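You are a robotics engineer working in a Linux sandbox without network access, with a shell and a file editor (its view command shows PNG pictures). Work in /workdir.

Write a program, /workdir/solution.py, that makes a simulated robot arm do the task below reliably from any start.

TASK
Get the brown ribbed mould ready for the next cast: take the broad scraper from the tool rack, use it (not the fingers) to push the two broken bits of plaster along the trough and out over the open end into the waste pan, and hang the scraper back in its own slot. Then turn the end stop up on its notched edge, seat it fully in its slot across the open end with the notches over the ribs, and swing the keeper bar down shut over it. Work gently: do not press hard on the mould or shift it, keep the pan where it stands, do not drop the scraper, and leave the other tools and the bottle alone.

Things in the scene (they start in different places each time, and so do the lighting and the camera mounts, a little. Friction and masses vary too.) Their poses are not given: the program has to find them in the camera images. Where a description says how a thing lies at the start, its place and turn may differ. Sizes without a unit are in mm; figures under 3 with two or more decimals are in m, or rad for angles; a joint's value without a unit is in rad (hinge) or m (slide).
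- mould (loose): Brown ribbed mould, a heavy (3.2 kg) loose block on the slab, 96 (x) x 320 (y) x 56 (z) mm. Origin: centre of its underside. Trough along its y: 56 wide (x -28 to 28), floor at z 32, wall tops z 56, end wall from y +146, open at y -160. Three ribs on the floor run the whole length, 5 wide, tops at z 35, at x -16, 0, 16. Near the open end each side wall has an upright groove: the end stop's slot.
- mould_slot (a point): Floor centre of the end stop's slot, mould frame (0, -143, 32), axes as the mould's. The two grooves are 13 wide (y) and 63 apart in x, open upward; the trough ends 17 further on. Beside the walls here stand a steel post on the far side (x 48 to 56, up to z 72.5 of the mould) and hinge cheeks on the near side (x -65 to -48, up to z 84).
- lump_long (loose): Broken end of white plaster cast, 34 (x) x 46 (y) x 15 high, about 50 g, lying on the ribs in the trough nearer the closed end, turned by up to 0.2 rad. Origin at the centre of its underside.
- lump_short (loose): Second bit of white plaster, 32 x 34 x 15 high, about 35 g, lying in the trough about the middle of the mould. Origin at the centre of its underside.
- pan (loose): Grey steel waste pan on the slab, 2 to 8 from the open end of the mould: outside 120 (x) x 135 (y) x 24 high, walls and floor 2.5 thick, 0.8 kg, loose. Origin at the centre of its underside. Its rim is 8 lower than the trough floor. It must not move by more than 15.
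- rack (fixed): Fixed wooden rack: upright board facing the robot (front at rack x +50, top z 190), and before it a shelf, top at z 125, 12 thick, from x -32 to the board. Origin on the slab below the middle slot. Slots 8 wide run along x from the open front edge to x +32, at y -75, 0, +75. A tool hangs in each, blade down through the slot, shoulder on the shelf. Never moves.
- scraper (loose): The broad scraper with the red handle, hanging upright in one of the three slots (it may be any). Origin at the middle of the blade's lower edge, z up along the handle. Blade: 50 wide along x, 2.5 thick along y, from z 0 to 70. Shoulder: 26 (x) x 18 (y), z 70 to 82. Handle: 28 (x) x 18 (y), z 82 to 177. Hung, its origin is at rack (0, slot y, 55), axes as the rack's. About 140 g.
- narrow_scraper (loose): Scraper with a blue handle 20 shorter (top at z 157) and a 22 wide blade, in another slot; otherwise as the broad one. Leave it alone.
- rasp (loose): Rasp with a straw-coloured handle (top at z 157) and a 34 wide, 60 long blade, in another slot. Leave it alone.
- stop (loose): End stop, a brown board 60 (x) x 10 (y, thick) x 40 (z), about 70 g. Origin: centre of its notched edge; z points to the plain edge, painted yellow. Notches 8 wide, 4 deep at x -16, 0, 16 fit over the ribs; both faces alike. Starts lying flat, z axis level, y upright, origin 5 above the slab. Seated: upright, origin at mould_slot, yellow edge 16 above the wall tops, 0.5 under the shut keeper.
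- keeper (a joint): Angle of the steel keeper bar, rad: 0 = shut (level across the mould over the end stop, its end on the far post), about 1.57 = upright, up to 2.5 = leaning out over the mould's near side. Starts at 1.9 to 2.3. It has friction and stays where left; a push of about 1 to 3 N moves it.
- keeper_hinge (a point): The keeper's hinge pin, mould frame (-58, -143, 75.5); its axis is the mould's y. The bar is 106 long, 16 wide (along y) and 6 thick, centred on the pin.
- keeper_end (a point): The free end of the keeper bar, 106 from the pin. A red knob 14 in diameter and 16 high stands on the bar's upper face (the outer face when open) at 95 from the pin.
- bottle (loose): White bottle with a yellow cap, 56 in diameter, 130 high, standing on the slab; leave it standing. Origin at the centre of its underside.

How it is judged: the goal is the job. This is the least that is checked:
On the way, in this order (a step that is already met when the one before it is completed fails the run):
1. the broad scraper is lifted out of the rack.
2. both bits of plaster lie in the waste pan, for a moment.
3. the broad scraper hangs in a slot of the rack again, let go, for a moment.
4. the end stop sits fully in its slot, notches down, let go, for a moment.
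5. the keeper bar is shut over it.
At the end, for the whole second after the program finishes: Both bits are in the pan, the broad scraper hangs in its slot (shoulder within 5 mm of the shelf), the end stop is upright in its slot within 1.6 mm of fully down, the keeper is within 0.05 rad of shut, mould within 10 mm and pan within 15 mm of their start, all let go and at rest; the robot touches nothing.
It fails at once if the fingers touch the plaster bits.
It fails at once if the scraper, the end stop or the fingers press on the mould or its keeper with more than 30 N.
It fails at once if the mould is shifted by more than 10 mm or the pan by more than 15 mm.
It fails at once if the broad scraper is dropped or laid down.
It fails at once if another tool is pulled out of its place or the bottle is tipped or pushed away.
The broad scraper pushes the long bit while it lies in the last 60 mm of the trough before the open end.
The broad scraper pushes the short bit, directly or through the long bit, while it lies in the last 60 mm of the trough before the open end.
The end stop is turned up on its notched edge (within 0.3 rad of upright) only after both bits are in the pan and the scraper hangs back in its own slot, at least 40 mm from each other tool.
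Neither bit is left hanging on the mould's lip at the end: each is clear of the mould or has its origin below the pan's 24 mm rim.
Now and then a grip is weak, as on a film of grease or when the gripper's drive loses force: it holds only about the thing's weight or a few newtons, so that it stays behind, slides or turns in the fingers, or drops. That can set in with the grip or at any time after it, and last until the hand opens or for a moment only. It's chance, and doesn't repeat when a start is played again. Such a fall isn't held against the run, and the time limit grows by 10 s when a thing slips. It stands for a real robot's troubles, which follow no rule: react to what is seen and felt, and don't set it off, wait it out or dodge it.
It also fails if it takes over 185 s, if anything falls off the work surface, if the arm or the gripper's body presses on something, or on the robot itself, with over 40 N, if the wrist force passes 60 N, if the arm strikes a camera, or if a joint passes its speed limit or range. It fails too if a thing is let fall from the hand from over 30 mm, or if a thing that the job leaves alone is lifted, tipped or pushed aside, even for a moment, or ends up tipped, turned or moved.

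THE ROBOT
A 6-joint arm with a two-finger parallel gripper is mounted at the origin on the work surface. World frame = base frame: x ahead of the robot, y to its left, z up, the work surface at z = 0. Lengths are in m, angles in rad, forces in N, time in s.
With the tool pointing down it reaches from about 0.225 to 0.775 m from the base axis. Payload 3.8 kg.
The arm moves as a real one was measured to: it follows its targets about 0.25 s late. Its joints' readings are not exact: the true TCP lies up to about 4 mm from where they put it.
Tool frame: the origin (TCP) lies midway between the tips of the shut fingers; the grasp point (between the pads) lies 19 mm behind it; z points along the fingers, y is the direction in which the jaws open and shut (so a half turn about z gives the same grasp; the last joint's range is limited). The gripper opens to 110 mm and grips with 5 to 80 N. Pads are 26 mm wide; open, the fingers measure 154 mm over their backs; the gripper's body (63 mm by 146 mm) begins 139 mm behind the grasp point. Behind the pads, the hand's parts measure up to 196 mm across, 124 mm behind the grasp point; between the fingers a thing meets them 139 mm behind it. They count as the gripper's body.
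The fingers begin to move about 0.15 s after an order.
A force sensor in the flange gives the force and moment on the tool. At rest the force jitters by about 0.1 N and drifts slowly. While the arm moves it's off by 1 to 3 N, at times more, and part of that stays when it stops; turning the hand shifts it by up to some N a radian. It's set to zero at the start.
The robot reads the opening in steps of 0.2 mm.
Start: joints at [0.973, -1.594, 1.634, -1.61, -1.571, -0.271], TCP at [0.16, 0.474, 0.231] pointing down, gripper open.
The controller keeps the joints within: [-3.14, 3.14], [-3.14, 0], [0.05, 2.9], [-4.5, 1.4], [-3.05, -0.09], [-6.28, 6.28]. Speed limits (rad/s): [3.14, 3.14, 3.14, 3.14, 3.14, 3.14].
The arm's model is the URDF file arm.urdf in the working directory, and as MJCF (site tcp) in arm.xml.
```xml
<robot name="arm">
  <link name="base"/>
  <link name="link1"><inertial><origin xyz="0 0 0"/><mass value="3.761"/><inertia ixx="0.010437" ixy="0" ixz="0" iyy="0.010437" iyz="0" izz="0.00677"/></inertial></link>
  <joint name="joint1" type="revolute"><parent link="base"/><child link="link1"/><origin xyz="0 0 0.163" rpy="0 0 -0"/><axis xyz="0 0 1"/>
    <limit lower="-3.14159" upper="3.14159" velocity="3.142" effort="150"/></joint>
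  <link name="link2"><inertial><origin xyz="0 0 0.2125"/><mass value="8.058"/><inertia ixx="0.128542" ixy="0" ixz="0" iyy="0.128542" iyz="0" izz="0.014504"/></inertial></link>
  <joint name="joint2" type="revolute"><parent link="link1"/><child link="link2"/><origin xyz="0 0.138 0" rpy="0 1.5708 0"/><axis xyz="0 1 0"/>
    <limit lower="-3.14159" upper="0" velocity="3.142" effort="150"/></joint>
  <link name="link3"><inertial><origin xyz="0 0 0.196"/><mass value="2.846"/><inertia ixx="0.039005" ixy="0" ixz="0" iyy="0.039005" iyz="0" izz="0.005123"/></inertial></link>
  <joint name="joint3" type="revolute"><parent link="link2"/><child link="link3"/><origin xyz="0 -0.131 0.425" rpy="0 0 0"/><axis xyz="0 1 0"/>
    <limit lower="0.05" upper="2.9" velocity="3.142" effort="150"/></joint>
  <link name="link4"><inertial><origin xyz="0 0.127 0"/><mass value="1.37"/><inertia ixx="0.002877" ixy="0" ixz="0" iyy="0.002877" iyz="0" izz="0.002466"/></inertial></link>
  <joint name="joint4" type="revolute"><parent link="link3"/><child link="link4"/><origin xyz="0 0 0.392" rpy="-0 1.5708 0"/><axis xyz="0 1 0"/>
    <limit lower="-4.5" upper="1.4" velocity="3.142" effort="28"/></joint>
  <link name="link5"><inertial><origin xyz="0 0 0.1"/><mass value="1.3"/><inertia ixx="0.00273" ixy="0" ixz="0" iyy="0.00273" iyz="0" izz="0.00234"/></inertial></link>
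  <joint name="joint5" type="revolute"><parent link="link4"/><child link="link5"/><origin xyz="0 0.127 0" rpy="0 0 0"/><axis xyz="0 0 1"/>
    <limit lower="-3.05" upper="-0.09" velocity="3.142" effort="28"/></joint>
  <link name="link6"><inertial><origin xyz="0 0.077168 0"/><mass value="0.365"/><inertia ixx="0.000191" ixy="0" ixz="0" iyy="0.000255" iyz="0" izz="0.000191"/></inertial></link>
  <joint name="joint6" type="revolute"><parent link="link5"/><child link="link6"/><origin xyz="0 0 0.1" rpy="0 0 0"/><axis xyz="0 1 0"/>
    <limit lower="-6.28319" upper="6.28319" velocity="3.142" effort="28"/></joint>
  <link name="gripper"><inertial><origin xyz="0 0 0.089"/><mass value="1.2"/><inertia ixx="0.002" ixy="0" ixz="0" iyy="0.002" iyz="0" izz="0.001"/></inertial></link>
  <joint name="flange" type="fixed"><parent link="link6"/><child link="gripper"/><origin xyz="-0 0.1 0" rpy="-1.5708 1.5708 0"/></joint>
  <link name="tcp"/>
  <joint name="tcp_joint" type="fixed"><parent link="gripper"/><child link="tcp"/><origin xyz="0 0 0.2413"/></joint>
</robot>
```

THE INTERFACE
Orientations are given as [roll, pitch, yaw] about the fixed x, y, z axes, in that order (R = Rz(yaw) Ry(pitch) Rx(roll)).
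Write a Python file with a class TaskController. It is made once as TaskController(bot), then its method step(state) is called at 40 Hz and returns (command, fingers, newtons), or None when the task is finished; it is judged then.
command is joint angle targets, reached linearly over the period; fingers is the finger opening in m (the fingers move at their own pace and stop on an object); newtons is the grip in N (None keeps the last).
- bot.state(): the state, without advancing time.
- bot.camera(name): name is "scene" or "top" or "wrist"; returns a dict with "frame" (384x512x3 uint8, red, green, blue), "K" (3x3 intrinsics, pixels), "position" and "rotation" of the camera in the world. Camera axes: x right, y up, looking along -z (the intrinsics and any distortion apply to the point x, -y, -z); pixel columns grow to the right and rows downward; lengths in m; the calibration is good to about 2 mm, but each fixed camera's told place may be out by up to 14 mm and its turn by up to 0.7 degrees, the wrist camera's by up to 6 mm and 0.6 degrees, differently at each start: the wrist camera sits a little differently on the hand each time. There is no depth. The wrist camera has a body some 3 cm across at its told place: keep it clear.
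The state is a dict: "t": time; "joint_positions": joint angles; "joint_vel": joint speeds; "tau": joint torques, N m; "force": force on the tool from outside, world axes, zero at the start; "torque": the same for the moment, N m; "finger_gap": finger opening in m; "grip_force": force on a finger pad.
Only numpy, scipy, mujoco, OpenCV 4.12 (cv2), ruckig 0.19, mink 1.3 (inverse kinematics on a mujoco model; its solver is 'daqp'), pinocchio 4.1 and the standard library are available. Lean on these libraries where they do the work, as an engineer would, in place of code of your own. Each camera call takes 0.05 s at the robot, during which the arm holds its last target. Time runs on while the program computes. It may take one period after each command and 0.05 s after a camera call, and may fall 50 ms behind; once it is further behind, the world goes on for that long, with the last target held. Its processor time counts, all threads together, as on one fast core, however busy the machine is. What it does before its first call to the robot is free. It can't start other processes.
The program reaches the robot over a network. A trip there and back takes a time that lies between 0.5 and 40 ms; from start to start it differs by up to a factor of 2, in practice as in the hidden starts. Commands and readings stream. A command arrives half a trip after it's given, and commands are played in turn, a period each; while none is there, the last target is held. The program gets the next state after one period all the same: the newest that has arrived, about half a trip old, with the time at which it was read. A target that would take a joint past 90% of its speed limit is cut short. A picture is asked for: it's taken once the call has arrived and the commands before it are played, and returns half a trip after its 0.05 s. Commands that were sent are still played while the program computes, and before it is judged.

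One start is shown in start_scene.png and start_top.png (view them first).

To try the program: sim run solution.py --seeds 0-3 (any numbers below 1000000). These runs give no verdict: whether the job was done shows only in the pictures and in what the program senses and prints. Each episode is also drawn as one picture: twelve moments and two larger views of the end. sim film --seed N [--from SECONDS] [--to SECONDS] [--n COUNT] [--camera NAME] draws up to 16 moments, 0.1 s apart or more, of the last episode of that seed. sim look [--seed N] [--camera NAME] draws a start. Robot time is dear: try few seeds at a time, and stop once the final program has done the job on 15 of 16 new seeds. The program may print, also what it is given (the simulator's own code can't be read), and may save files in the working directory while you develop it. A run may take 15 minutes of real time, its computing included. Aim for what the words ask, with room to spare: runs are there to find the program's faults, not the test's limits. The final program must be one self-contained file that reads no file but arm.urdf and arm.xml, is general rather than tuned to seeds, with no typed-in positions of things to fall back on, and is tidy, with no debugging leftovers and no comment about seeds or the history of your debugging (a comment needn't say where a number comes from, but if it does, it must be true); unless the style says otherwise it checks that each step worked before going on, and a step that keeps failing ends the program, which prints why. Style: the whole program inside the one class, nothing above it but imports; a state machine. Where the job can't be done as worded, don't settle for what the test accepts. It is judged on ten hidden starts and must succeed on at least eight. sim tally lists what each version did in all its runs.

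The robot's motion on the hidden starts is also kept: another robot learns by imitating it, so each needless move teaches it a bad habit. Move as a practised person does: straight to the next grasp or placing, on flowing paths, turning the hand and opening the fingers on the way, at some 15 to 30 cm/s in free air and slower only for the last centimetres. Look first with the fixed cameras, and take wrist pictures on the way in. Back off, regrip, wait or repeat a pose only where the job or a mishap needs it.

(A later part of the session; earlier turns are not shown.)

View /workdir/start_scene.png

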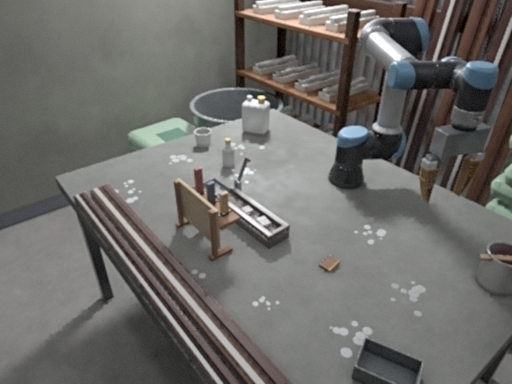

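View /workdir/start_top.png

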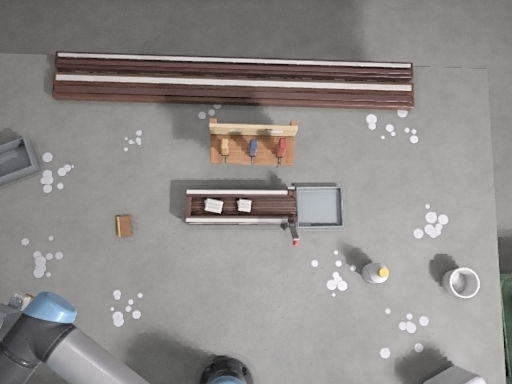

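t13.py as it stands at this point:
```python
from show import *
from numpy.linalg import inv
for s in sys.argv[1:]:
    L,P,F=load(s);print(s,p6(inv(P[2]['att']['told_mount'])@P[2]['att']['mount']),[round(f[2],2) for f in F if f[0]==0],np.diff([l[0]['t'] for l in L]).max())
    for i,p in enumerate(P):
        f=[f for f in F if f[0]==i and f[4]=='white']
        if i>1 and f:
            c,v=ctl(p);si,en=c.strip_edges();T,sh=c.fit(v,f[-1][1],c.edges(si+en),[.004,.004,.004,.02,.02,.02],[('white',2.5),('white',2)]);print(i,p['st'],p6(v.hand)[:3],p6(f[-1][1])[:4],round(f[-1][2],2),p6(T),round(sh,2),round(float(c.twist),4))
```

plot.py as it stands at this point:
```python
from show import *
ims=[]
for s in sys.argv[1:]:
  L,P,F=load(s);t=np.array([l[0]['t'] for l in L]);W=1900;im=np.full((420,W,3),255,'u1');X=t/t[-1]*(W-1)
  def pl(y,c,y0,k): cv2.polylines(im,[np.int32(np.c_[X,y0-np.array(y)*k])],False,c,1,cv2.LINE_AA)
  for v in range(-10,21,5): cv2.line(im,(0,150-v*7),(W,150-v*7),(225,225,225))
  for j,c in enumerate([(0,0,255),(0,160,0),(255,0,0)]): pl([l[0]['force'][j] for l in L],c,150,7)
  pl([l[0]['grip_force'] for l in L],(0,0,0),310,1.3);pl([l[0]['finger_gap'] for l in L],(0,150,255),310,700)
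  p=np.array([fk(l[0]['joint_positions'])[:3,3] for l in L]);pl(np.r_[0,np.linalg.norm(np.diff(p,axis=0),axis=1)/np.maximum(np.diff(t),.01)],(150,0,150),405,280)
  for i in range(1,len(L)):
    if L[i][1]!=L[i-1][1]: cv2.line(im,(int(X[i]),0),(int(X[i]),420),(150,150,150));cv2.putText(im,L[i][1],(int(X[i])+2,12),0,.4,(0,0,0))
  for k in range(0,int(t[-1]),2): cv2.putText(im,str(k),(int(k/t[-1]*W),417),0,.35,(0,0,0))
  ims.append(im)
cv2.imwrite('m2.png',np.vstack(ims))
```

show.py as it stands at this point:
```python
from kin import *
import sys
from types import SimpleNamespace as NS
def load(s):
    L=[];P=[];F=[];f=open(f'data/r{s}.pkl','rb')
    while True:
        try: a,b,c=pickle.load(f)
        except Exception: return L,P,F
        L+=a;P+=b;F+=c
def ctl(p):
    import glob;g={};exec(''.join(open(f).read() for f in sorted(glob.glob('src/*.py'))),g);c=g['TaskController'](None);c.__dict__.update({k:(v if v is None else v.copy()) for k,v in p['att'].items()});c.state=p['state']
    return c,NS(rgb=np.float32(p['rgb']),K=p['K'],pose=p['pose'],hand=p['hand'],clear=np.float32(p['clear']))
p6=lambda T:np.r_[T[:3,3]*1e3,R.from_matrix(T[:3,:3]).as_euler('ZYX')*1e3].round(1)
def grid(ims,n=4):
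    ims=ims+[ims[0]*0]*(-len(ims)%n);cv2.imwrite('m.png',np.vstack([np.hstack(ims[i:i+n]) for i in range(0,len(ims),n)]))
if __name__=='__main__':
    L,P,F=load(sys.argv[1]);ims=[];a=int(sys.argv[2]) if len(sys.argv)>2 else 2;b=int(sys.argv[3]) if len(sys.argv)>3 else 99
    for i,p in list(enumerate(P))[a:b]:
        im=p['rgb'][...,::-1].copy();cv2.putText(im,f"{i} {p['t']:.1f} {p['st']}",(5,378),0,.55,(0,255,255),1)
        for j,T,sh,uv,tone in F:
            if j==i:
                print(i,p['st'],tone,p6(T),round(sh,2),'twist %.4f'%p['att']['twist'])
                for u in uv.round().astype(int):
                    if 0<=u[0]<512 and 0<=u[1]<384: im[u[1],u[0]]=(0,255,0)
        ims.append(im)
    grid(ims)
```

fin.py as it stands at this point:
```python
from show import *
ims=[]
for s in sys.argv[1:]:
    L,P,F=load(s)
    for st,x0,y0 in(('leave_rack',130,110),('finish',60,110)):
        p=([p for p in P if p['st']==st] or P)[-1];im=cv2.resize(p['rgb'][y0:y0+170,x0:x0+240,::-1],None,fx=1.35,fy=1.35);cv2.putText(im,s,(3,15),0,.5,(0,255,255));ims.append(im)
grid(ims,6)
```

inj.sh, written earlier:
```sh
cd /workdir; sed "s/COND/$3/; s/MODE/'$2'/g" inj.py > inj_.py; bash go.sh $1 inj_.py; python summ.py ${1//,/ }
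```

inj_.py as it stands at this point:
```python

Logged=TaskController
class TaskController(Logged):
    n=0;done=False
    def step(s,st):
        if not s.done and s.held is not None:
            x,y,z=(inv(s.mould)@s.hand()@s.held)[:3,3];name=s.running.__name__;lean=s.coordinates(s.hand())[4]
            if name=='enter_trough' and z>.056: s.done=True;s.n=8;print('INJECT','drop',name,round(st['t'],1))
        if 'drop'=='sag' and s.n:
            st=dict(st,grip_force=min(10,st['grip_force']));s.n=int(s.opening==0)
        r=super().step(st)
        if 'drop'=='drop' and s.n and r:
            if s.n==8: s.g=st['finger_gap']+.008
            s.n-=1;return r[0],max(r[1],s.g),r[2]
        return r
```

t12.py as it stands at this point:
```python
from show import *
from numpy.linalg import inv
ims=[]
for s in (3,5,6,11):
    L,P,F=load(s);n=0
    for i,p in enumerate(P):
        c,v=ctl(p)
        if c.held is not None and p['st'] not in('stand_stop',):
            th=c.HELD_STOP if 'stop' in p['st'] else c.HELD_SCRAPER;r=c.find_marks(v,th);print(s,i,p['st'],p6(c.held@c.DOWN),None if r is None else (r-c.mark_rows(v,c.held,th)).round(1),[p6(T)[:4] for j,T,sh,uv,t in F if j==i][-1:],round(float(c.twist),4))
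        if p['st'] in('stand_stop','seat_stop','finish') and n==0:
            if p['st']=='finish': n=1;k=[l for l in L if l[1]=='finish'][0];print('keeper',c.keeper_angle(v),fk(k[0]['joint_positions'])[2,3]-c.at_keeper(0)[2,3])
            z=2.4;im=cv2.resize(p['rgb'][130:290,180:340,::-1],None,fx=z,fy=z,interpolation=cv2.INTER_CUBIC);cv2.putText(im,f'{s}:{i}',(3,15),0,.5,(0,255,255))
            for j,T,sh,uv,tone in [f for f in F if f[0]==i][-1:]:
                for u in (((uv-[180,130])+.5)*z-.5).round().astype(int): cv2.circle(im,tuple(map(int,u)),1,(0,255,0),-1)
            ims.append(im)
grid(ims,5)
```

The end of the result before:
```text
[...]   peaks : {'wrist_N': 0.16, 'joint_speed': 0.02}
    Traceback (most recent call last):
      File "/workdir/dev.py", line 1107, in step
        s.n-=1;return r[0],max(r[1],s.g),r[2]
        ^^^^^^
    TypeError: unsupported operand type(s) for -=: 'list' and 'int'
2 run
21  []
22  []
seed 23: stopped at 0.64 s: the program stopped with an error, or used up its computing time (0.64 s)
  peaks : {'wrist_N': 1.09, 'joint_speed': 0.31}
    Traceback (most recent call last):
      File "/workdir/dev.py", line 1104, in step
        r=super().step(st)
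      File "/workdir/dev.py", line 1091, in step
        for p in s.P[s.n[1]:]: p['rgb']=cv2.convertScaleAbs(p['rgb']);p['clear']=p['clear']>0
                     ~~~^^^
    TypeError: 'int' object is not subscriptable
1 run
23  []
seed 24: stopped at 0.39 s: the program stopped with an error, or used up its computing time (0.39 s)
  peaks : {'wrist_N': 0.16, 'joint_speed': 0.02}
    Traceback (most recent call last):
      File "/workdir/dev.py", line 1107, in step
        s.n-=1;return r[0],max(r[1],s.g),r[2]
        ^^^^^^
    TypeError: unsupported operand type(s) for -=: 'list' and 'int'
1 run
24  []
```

```bash
cd /workdir; sed -i 's/s\.n\b/s.nn/g; s/    n=0/    nn=0/' inj.py
bash inj.sh 19 drop "name=='stand_stop' and lean<-.6"; grep -q Traceback out.txt || {
bash inj.sh 20 drop "name=='regrip_stop' and z>.004"
bash inj.sh 21,22 drop "name=='regrip_stop' and y<.12"
bash inj.sh 23 sag "name=='push_bits' and y<.11"
bash inj.sh 24 drop "name=='enter_trough' and z>.056"; }
```

```text
seed 19: ran (39.03 s)
  peaks : {'wrist_N': 11.52, 'joint_speed': 0.66}
    2.8 s: the wrist camera does not find the mould; trying again
    INJECT drop stand_stop 22.0
    22.2 s: the end stop slipped out of the fingers; trying again
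    37.6 s: the mould is ready
1 run
19 hang_scraper:11 pick_stop:7 seat_stop:9 shut_keeper:5 finish:12 ['SAG stand_stop t=22.2 (+2.1) 0.02s lost']
seed 20: ran (63.31 s)
  peaks : {'wrist_N': 18.25, 'joint_speed': 0.67}
    INJECT drop regrip_stop 27.1
    27.4 s: the end stop slipped out of the fingers; trying again
    61.9 s: the mould is ready
1 run
20 reach_rack:9 hang_scraper:9 leave_rack:6 pick_stop:8 stand_stop:9 regrip_stop:9 find_stop:9 lift_stop_off_slab:20 seat_stop:10 finish:7 ['SAG push_bits t=11.7 (+6.8) 0.07s back', 'SAG regrip_stop t=27.3 (+0.8) 0.03s lost', 'SAG stand_stop t=43.6 (+0.3) 0.20s back']
seed 21: ran (59.73 s)
  peaks : {'wrist_N': 14.9, 'joint_speed': 0.64}
    INJECT drop regrip_stop 27.2
    27.4 s: the end stop slipped out of the fingers; trying again
    58.3 s: the mould is ready
seed 22: ran (73.66 s)
  peaks : {'wrist_N': 15.5, 'joint_speed': 0.68}
    25.9 s: the end stop does not stand; trying again
    INJECT drop regrip_stop 30.4
    30.6 s: the end stop slipped out of the fingers; trying again
    72.3 s: the mould is ready
2 run
21 hang_scraper:11 pick_stop:7 stand_stop:10 lift_stop_off_slab:17 seat_stop:10 finish:6 ['SAG regrip_stop t=27.4 (+2.2) 0.02s lost', 'SAG stand_stop t=42.2 (+1.6) 1.15s till open']
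22 hang_scraper:13 pick_stop:7 stand_stop:9 lift_stop_off_mould:6 lift_stop_off_slab:17 seat_stop:9 finish:6 ['SAG stand_stop t=22.0 (+1.5) 0.12s back']
seed 23: ran (51.4 s)
  peaks : {'wrist_N': 9.8, 'joint_speed': 0.67}
    INJECT sag push_bits 9.2
    9.6 s: the grip on the scraper is weak; trying again
    50.0 s: the mould is ready
1 run
23 reach_rack:8 hang_scraper:12 leave_rack:7 pick_stop:7 stand_stop:10 regrip_stop:7 seat_stop:11 finish:6 ['SAG push_bits t=9.2 (+4.4) 5.78s till open', 'SAG regrip_stop t=38.1 (+0.8) 0.10s back']
seed 24: ran (40.74 s)
  peaks : {'wrist_N': 17.32, 'joint_speed': 0.66}
    INJECT drop enter_trough 5.3
    5.5 s: the scraper slipped out of the fingers; trying again
    33.7 s: the end stop does not go down its slot; trying again
    35.2 s: the end stop does not go down its slot; trying again
    37.4 s: the end stop does not go down its slot; trying again
    39.4 s: giving up: the end stop does not go down its slot
1 run
24 hang_scraper:11 pick_stop:7 stand_stop:9 seat_stop:12 ['SAG enter_trough t=5.5 (+0.8) 0.03s lost', 'SAG seat_stop t=35.4 (+6.2) 0.12s back']
```

```bash
cd /workdir; sed -i 's/for s in (3,5,6,11):/for s in sys.argv[1:]:/' t12.py; python t12.py 24; cp m.png m3.png; python t13.py 24; python plot.py 24 21 22; python show.py 19 2 4; python show.py 22 10 26
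```

View /workdir/m3.png

View /workdir/m2.png

View /workdir/m.png

```text
24 5 grip_scraper [  0.1  -0.1 115.   -0.6   0.    0. ] [1.  1.5] [] 0.0153
24 8 grip_scraper [  0.    0.  115.1  -0.    0.   -0. ] [0.8 1.1] [] 0.0152
24 9 enter_trough [  0.8   0.  115.1  -0.    0.   -0. ] [ 0.  -0.5] [array([ 500.5,  -57.9,    0.3, -195.7])] 0.0152
24 10 push_bits [  0.7   0.  115.1  -0.    0.   -0. ] [0.2 0.3] [array([ 502.1,  -58.2,    0.2, -192.8])] 0.0122
24 11 push_bits [  0.8   0.  115.1  -0.    0.   -0. ] [0.2 0.5] [] 0.0117
24 12 hang_scraper [  0.8   0.  115.1  -0.    0.   -0. ] [ 0.2 -0. ] [] 0.0117
24 18 seat_stop [ 0.  0. 27.  0.  0.  0.] [-1.   0.8] [array([ 504.1,  -58.6,    0.2, -192.7])] 0.0117
24 19 seat_stop [-0.1  0.  26.9  0.   0.   0. ] [-0.5  0.8] [array([ 503. ,  -58.4,    0.1, -185.1])] 0.0043
24 20 seat_stop [ 0.1  0.  26.9  0.   0.   0. ] [ 2.2 -1.2] [] 0.0032
24 21 seat_stop [ 2.2  0.  32.1  0.   0.   0. ] [ 1.  -0.5] [array([ 502.9,  -58.3,    0.2, -184.1])] 0.0032
24 22 seat_stop [ 2.4  0.  32.2  0.   0.   0. ] [ 1.2 -1. ] [array([ 502.8,  -58.3,    0.1, -183.9])] 0.0028
24 [ 5.   5.  -1.2 20.3 -0.7 -3. ] [np.float64(0.74), np.float64(0.98)] 0.175
2 reach_rack [568.6  74.4 255.9] [ 499.7  -60.6    0.4 -196.9] 1.0 [ 500.9  -61.2    0.1 -196.9  -23.8   -8.4] 1.0 0.016
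3 reach_rack [666.6 -24.6 261.5] [ 501.5  -58.9   -0.1 -196.8] 0.81 [ 501.8  -58.9   -0.1 -196.3   -4.6   -1.8] 0.81 0.016
4 grip_scraper [696.4 -57.3 173.6] [ 502.1  -58.2    0.  -196.5] 0.5 [ 501.8  -58.1    0.1 -196.5    4.7   -0.1] 0.5 0.0157
7 grip_scraper [697.2 -56.7 173.7] [ 502.1  -58.2   -0.1 -196. ] 0.5 [ 501.7  -58.1    0.1 -196.     5.3    0.1] 0.5 0.0153
9 enter_trough [526.   65.4 183.9] [ 500.5  -57.9    0.3 -195.7] 0.72 [ 500.3  -57.8    0.6 -196.3    3.7   -4.4] 0.72 0.0152
10 push_bits [506.6 -26.1 152.7] [ 502.1  -58.2    0.2 -192.8] 0.63 [ 501.8  -58.1    0.5 -193.3    3.5   -2.3] 0.63 0.0122
18 seat_stop [ 474.8 -197.6   89.9] [ 504.1  -58.6    0.2 -192.7] 0.52 [ 504.1  -58.6    0.2 -192.7    0.3   -0.1] 0.52 0.0117
19 seat_stop [ 476.9 -199.    86. ] [ 503.   -58.4    0.1 -185.1] 0.5 [ 503.2  -58.4   -0.  -185.3   -1.6   -0.6] 0.5 0.0043
21 seat_stop [ 475.4 -198.7   91. ] [ 502.9  -58.3    0.2 -184.1] 0.52 [ 502.9  -58.3    0.1 -184.3   -0.8   -0.7] 0.52 0.0032
22 seat_stop [ 474.4 -198.5   94.1] [ 502.8  -58.3    0.1 -183.9] 0.53 [ 502.9  -58.3    0.1 -184.4   -0.2   -2. ] 0.53 0.0028
2 reach_rack white [ 559.   13.    0. -159.    0.    0.] 0.38 twist 0.0160
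2 reach_rack white [ 556.2   -4.3    0.  -159.     0.     0. ] 0.83 twist 0.0160
3 reach_rack white [ 557.8   13.2    0.  -180.9    0.     0. ] 0.53 twist 0.0160
3 reach_rack white [ 555.1   -1.7    0.  -180.9    0.     0. ] 1.0 twist 0.0160
3 reach_rack white [ 556.    -1.8    0.  -178.4    0.     0. ] 0.55 twist 0.0160
3 reach_rack white [ 554.9   -1.4    1.4 -179.4    0.     0. ] 0.59 twist 0.0160
11 pick_stop tan [  469.8   303.3     5.    157.4     0.  -1570.8] 0.59 twist 0.0067
12 pick_stop tan [  469.2   302.8     3.9   147.9     0.  -1570.8] 0.69 twist 0.0067
14 regrip_stop tan [ 469.3  321.3   -1.1 -222.6    0.     0. ] 0.38 twist 0.0067
15 find_stop tan [ 472.8  321.6   -1.1 -227.2    0.     0. ] 0.51 twist 0.0067
16 regrip_stop tan [ 472.5  320.3   -1.1 -229.3    0.     0. ] 0.82 twist 0.0067
18 find_stop tan [  462.6   346.8     3.9 -2946.1     0.  -1570.8] 0.78 twist 0.0067
18 find_stop tan [457.9 312.5  -1.1 193.4   0.    0. ] 0.28 twist 0.0067
19 find_stop tan [  474.7   308.9     3.9   167.6     0.  -1570.8] 0.72 twist 0.0067
19 find_stop tan [457.7 342.7  -1.1 204.5   0.    0. ] 0.29 twist 0.0067
20 pick_stop tan [  473.7   308.8     3.9   161.6     0.  -1570.8] 0.43 twist 0.0067
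21 pick_stop tan [  473.3   308.3     2.6   165.4     0.  -1570.8] 0.72 twist 0.0067
23 regrip_stop tan [ 473.3  323.9   -2.4 -223.2    0.     0. ] 0.41 twist 0.0067
24 seat_stop white [522.9 -17.7   0.1  66.8   0.    0. ] 0.6 twist 0.0067
24 seat_stop white [522.8 -17.4   0.3  67.    0.    0. ] 0.56 twist 0.0067
```

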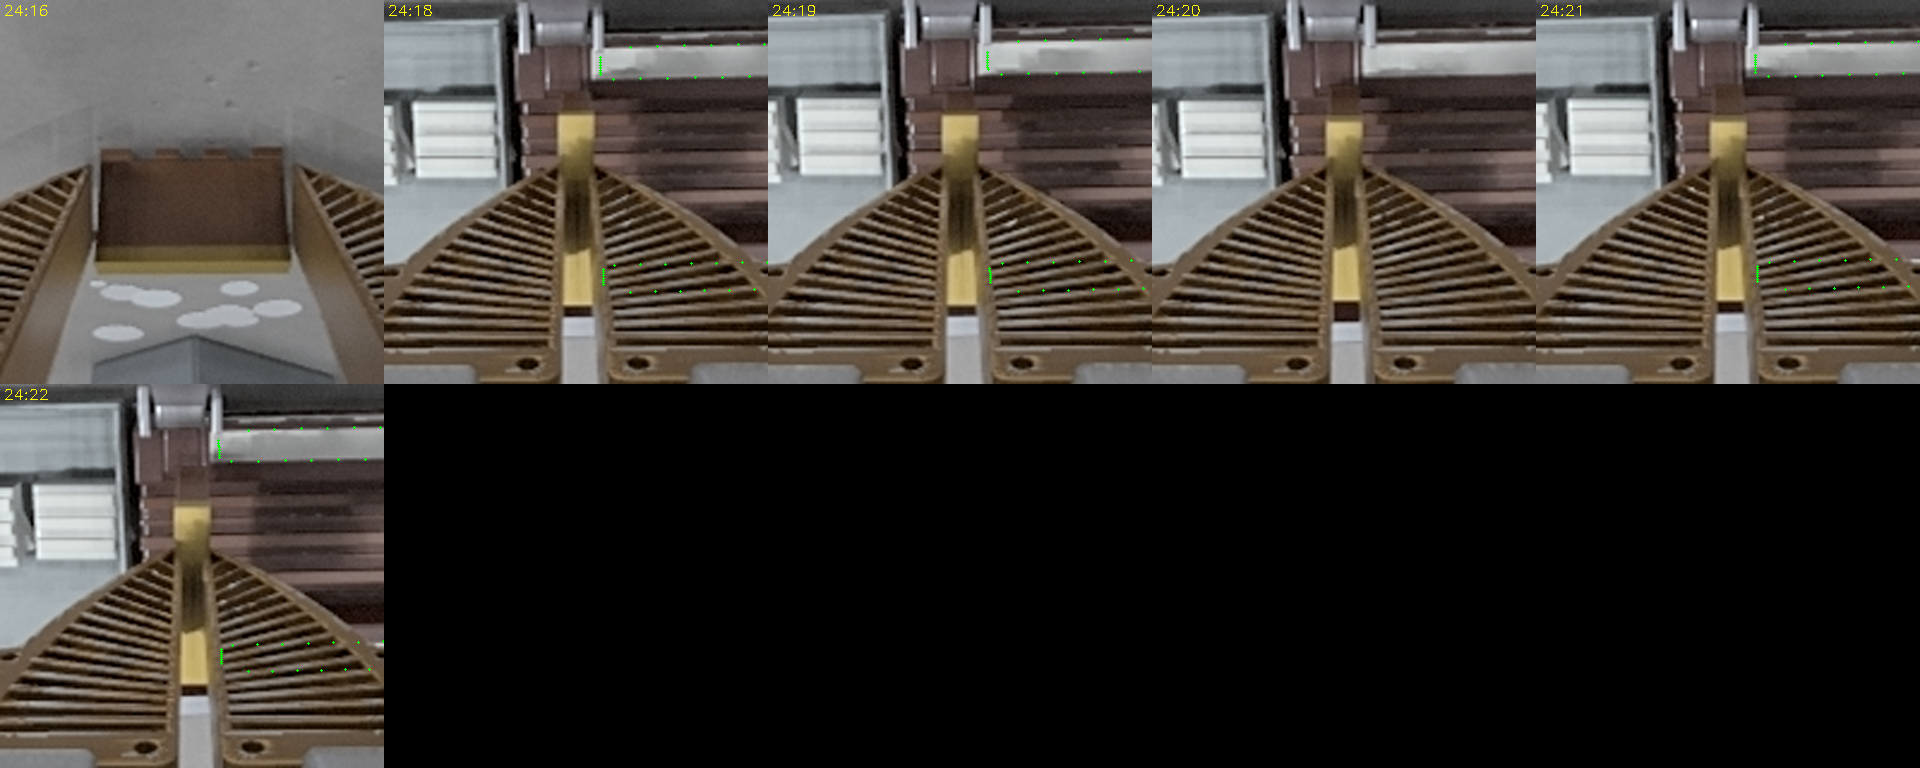

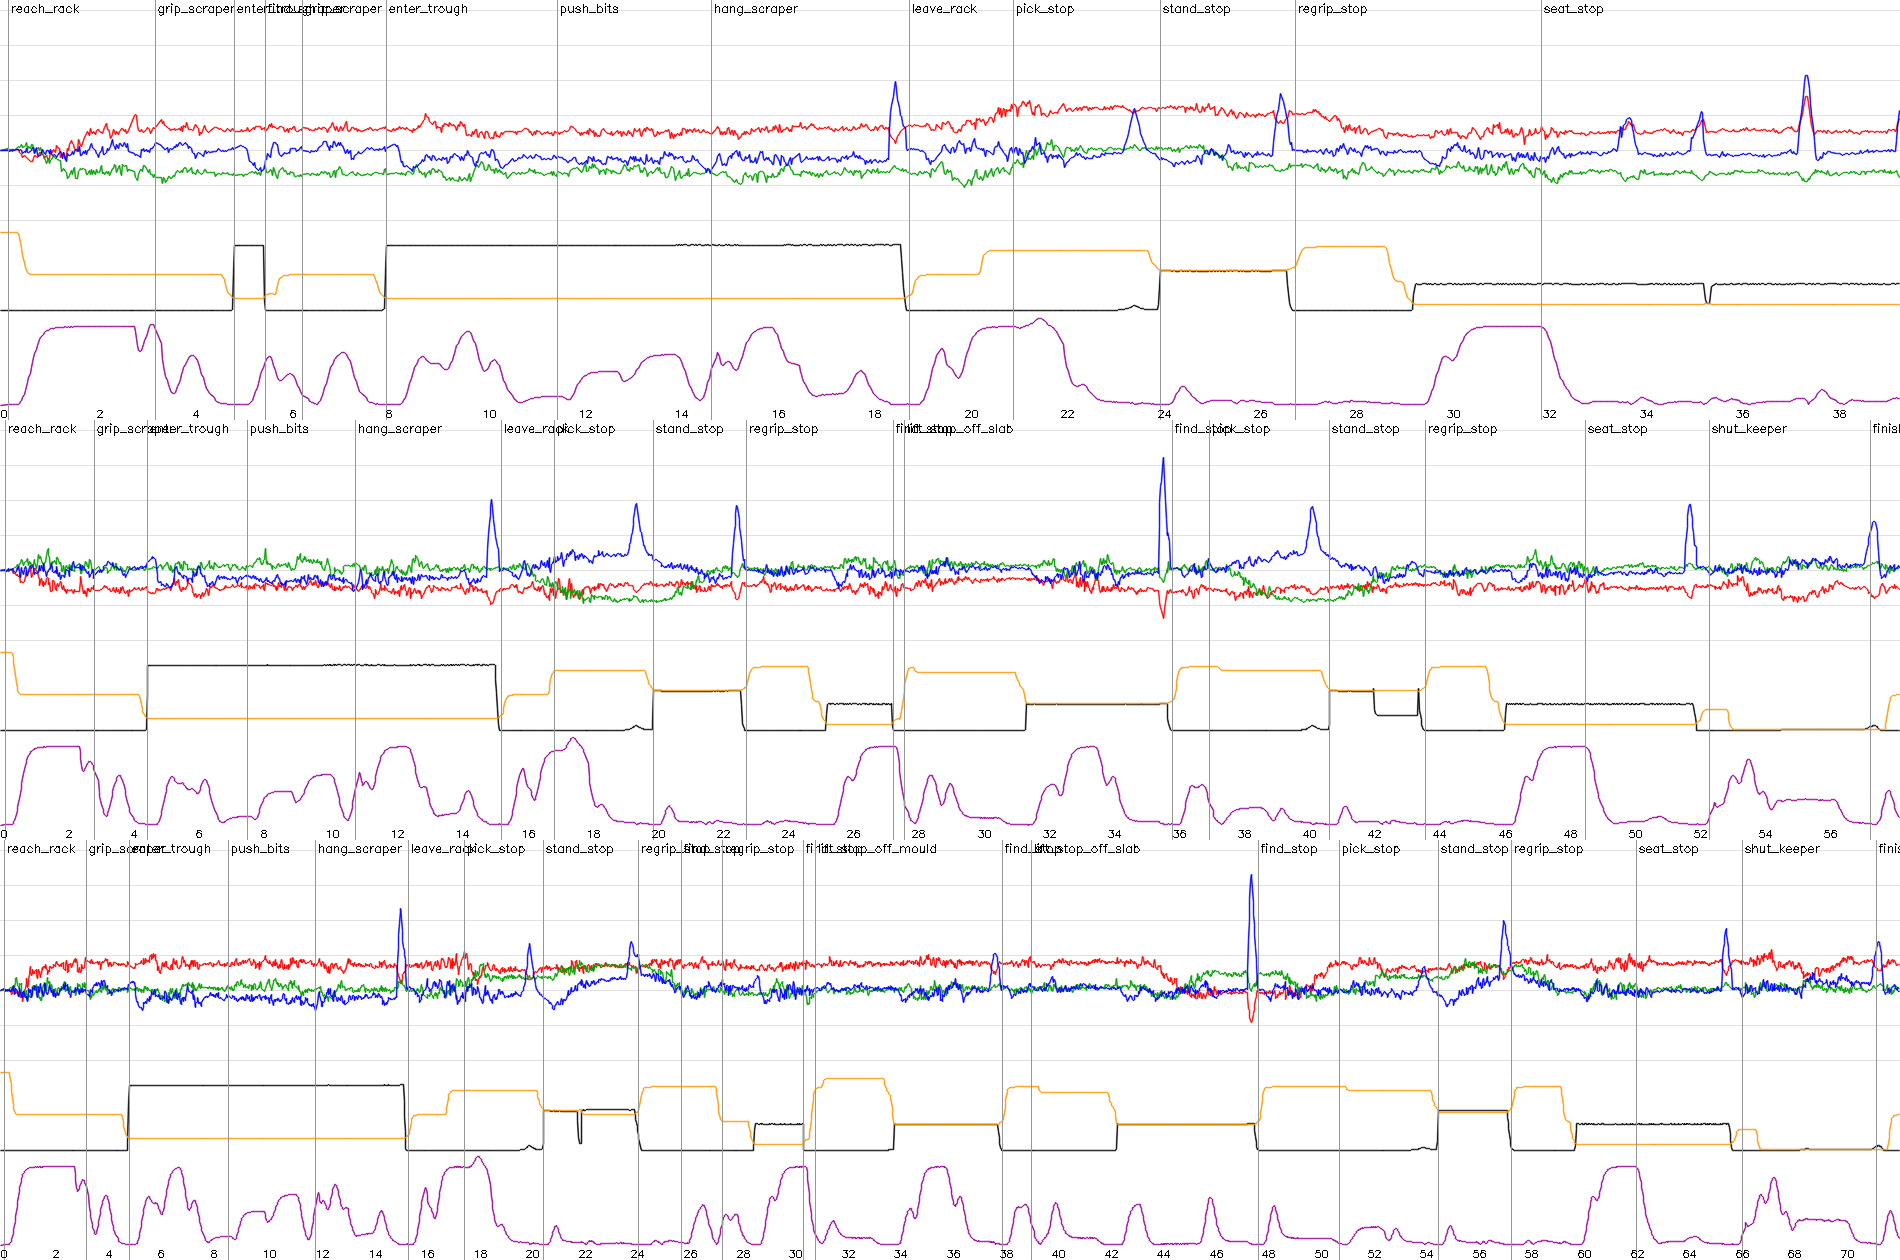

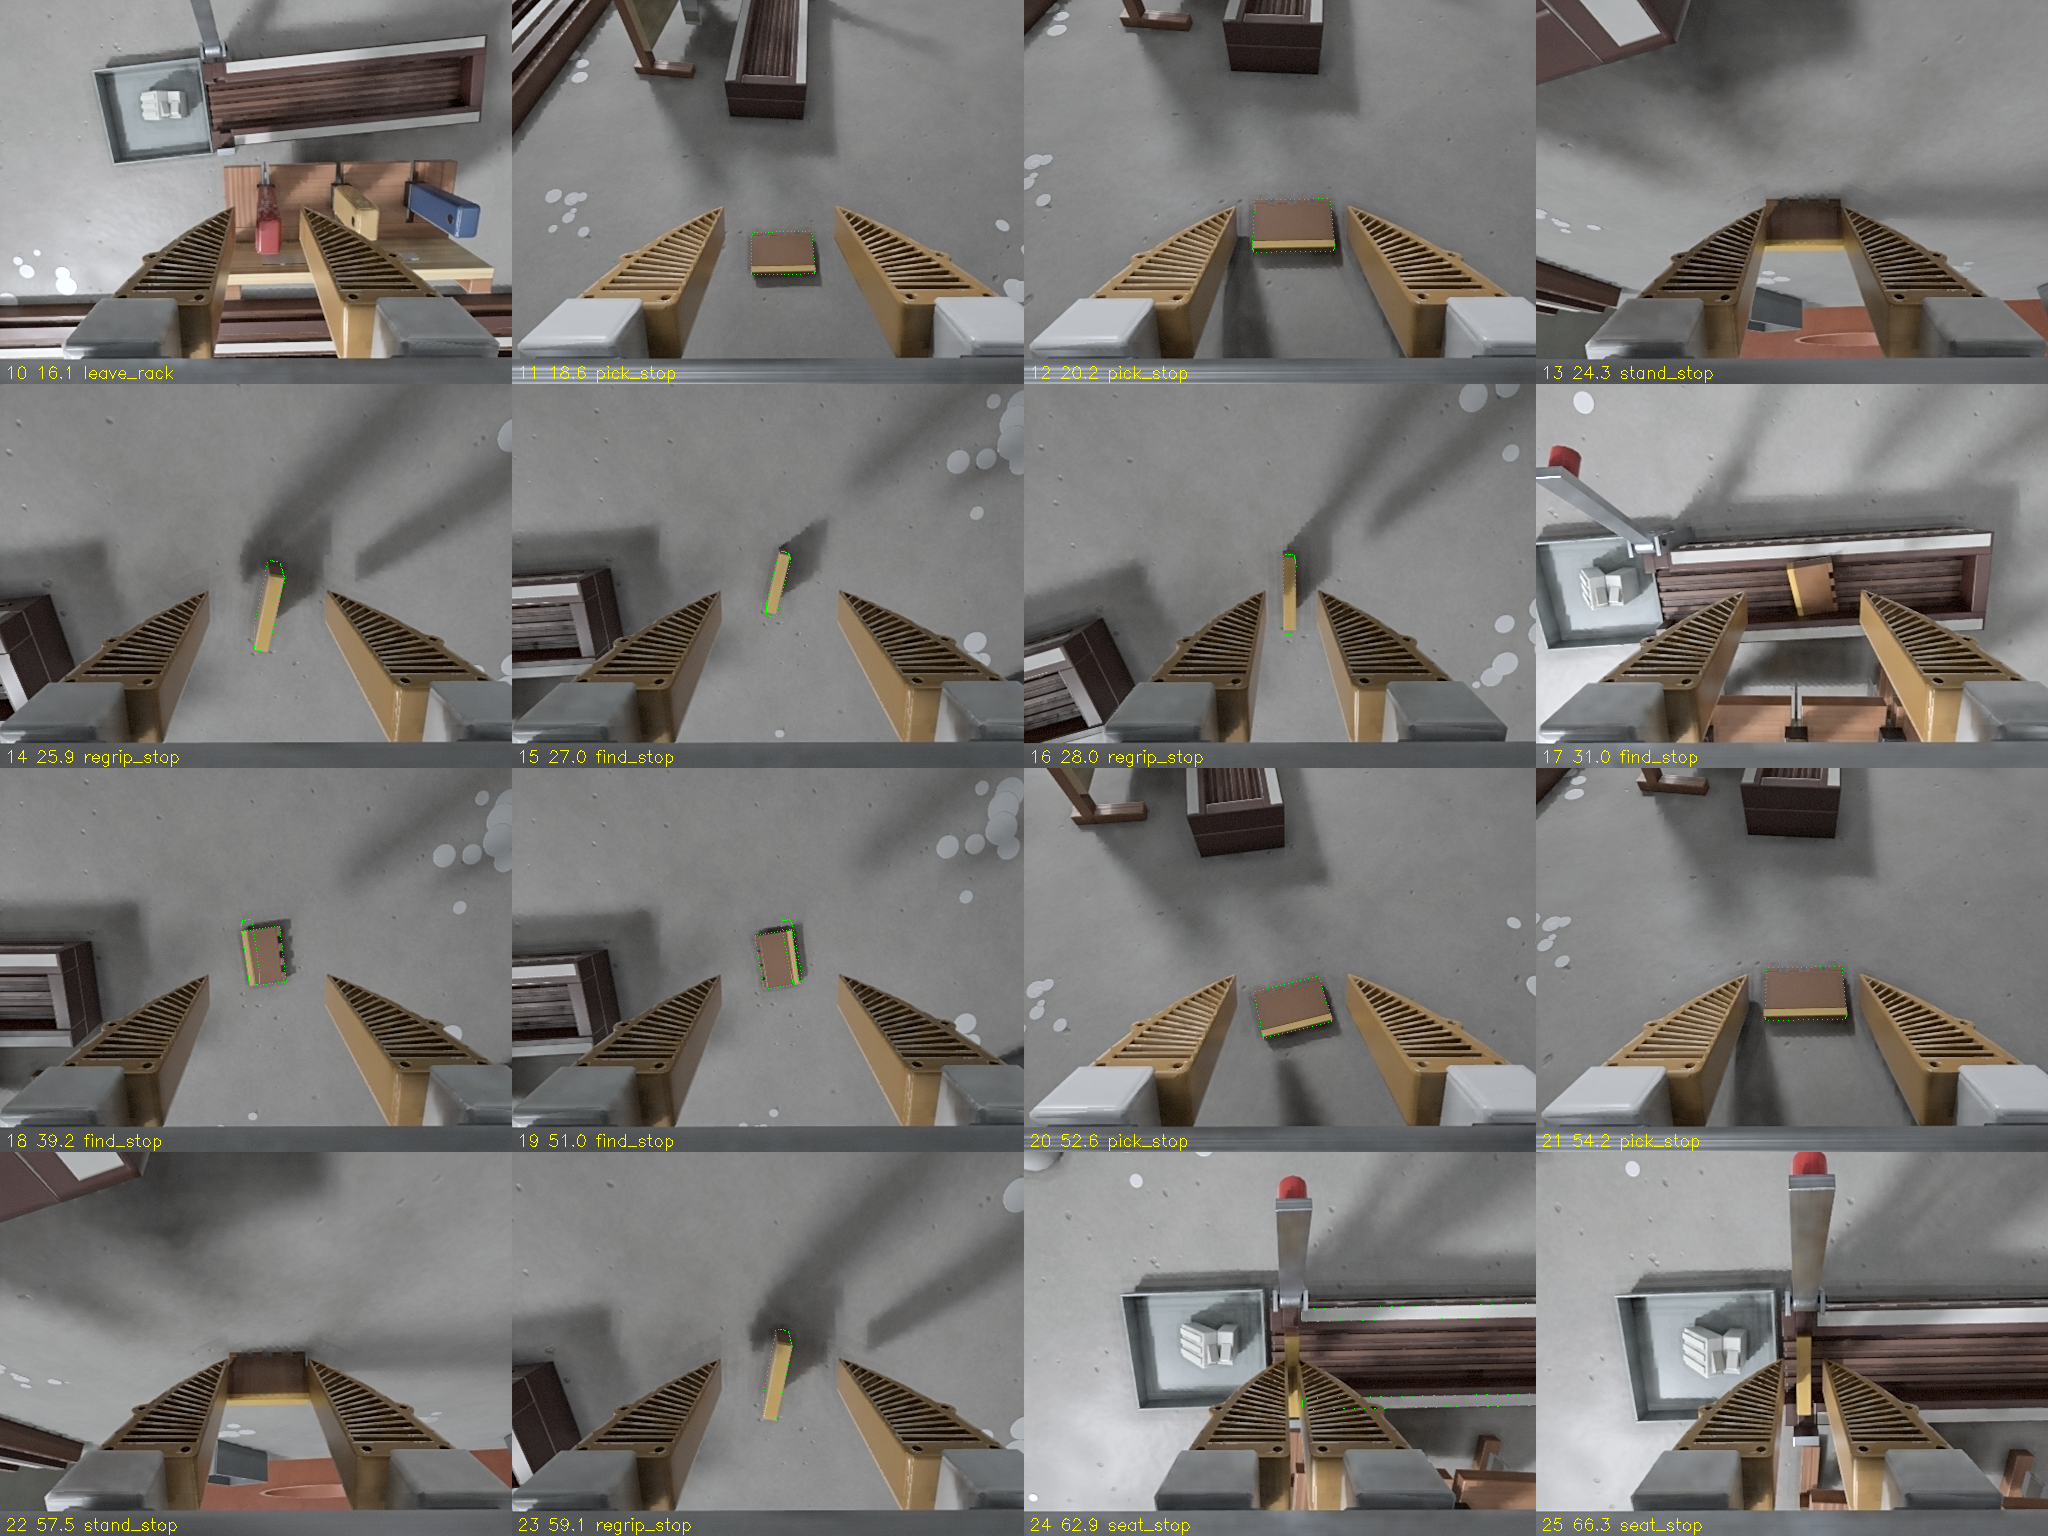

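```bash
cd /workdir; python fin.py {19..23}; cp m.png m2.png; cat > t16.py <<'E'
from show import *
from numpy.linalg import inv
L,P,F=load(24);ims=[]
def z(i,x,y,w,h,k,extra=None):
    im=cv2.resize(P[i]['rgb'][y:y+h,x:x+w,::-1],None,fx=k,fy=k,interpolation=cv2.INTER_CUBIC)
    for j,T,sh,uv,tone in [f for f in F if f[0]==i][-1:]:
        for u in (((uv-[x,y])+.5)*k-.5).round().astype(int): cv2.circle(im,tuple(map(int,u)),1,(0,255,0),-1)
    return im
a=z(0,0,180,512,180,3.75);b=np.hstack([z(18,225,130,64,64,10),z(19,225,130,64,64,10),z(22,225,130,64,64,10)]);cv2.imwrite('m.png',np.vstack([a,b]))
for s in list(range(11,25)):
    L,P,F=load(s);print(s,p6(inv(P[2]['att']['told_mount'])@P[2]['att']['mount']),[round(float(f[2]),2) for f in F if f[0]==0],round(float(P[-1]['att']['twist']),4),round(float(P[-1]['att']['slab']),4))
for l in L:
    if 33.3<l[0]['t']<33.9: print(l[0]['t'],fk(l[0]['joint_positions'])[:3,3],l[0]['force'],l[0]['torque'])
E
python t16.py
```

View /workdir/m.png

View /workdir/m2.png

```text
11 [ -0.1  -3.5  -3.7  12.2 -10.1   1.4] [0.53, 0.95] 0.0058 -0.0009
12 [ 0.3  1.7  4.  13.2  1.8  3.6] [0.76, 0.91] 0.0051 -0.0011
13 [-1.9 -0.9  2.6 13.4 -7.1 -2.8] [0.65, 0.92] 0.0035 -0.001
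14 [-1.  -2.8  0.2 16.3 -0.6 -2.3] [0.71, 0.88] 0.0015 -0.0008
15 [ 5.7  1.8  3.8 14.6 -0.7 10.2] [0.65, 0.79] 0.0045 -0.001
16 [ 2.5 -2.9  2.4 13.7 -7.4  3.9] [0.69, 0.74] 0.0029 -0.001
17 [ 1.6  2.7  4.2  8.3 -5.1 -0. ] [0.62, 0.94] 0.0054 -0.001
18 [-0.7 -4.1  2.7  9.9 -1.3  0.7] [0.71, 0.93] 0.0059 -0.0011
19 [ 3.3 -1.9 -0.6  7.5 -1.7 -5.3] [0.66, 0.96] 0.0046 -0.0012
20 [-0.2  0.8  1.7 17.6  0.4  6.5] [0.71, 0.96] 0.0043 -0.0025
21 [ 1.   1.6  1.6 14.1 -8.  -1. ] [0.7, 0.95] 0.0041 -0.001
22 [ 0.3 -1.8 -2.9 18.8 -5.9 -3.3] [0.55, 0.87] 0.005 -0.0024
23 [ 0.3 -1.7  3.8 11.2 -6.2  4.7] [0.63, 0.96] 0.0039 -0.001
24 [ 5.   5.  -1.2 20.3 -0.7 -3. ] [0.74, 0.98] 0.0028 -0.001
33.325 [ 0.4766 -0.1989  0.0848] [ 2.3922 -2.9216 -0.4687] [-0.0274 -0.0173  0.0633]
33.35 [ 0.4766 -0.1989  0.0846] [ 2.6203 -2.8858 -0.5334] [-0.0198 -0.0097  0.0726]
33.375 [ 0.4767 -0.1989  0.0843] [ 2.6183 -3.0551 -0.2676] [-0.0228 -0.0139  0.0652]
33.4 [ 0.4767 -0.1989  0.084 ] [ 2.3336 -2.8476 -0.3689] [-0.0266 -0.0068  0.068 ]
33.425 [ 0.4767 -0.1989  0.0837] [ 2.6934 -2.8096 -0.1601] [-0.027  -0.0059  0.0589]
33.45 [ 0.4767 -0.1989  0.0834] [ 2.6372 -2.7593 -0.2057] [-0.0262 -0.0037  0.0582]
33.475 [ 0.4767 -0.1989  0.0831] [ 2.4872 -3.0435  0.1776] [-0.0162 -0.003   0.0579]
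33.5 [ 0.4768 -0.1989  0.0828] [ 2.6064 -2.8652  0.1105] [-0.0219 -0.0007  0.0724]
33.525 [ 0.4768 -0.1989  0.0825] [ 2.4184 -2.9523  0.0344] [-0.0198 -0.0004  0.0589]
33.55 [ 0.4768 -0.1989  0.0822] [ 2.6605 -3.1399 -0.1522] [-0.0314 -0.0042  0.0628]
33.575 [ 0.4768 -0.1989  0.0819] [ 2.7468 -3.3115  0.0655] [-0.0204 -0.0066  0.065 ]
33.6 [ 0.4768 -0.1989  0.0816] [ 2.7473 -3.3589  2.0366] [-0.0075  0.019   0.0698]
33.625 [ 0.4769 -0.199   0.0814] [ 2.6399 -3.265   3.3068] [-0.0009 -0.0052  0.07  ]
33.65 [ 0.4769 -0.199   0.0812] [ 3.1689 -3.8518  1.8385] [-0.2137 -0.0705  0.0484]
33.675 [ 0.477  -0.1991  0.0809] [ 3.0816 -3.9263  2.6822] [-0.2918 -0.0888  0.0379]
33.7 [ 0.477  -0.1991  0.0807] [ 2.9733 -4.2207  3.4652] [-0.3203 -0.1063  0.0402]
33.725 [ 0.477  -0.1992  0.0804] [ 2.9098 -4.4298  3.7376] [-0.337  -0.1461  0.04  ]
33.75 [ 0.4771 -0.1992  0.0801] [ 3.5584 -4.4022  4.3882] [-0.3352 -0.1757  0.0414]
33.775 [ 0.4771 -0.1992  0.0799] [ 3.4652 -3.9878  4.5037] [-0.3192 -0.2108  0.0378]
33.8 [ 0.4771 -0.1993  0.0796] [ 4.0151 -4.1203  4.5227] [-0.347  -0.2737  0.0444]
33.825 [ 0.4772 -0.1993  0.0795] [ 3.8692 -3.9606  4.591 ] [-0.3369 -0.2683  0.0455]
33.85 [ 0.4771 -0.1993  0.0795] [ 3.5483 -3.7993  4.2613] [-0.3017 -0.1883  0.0427]
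33.875 [ 0.4771 -0.1993  0.0796] [ 3.5708 -3.9501  3.1381] [-0.3127 -0.1333  0.0392]
```

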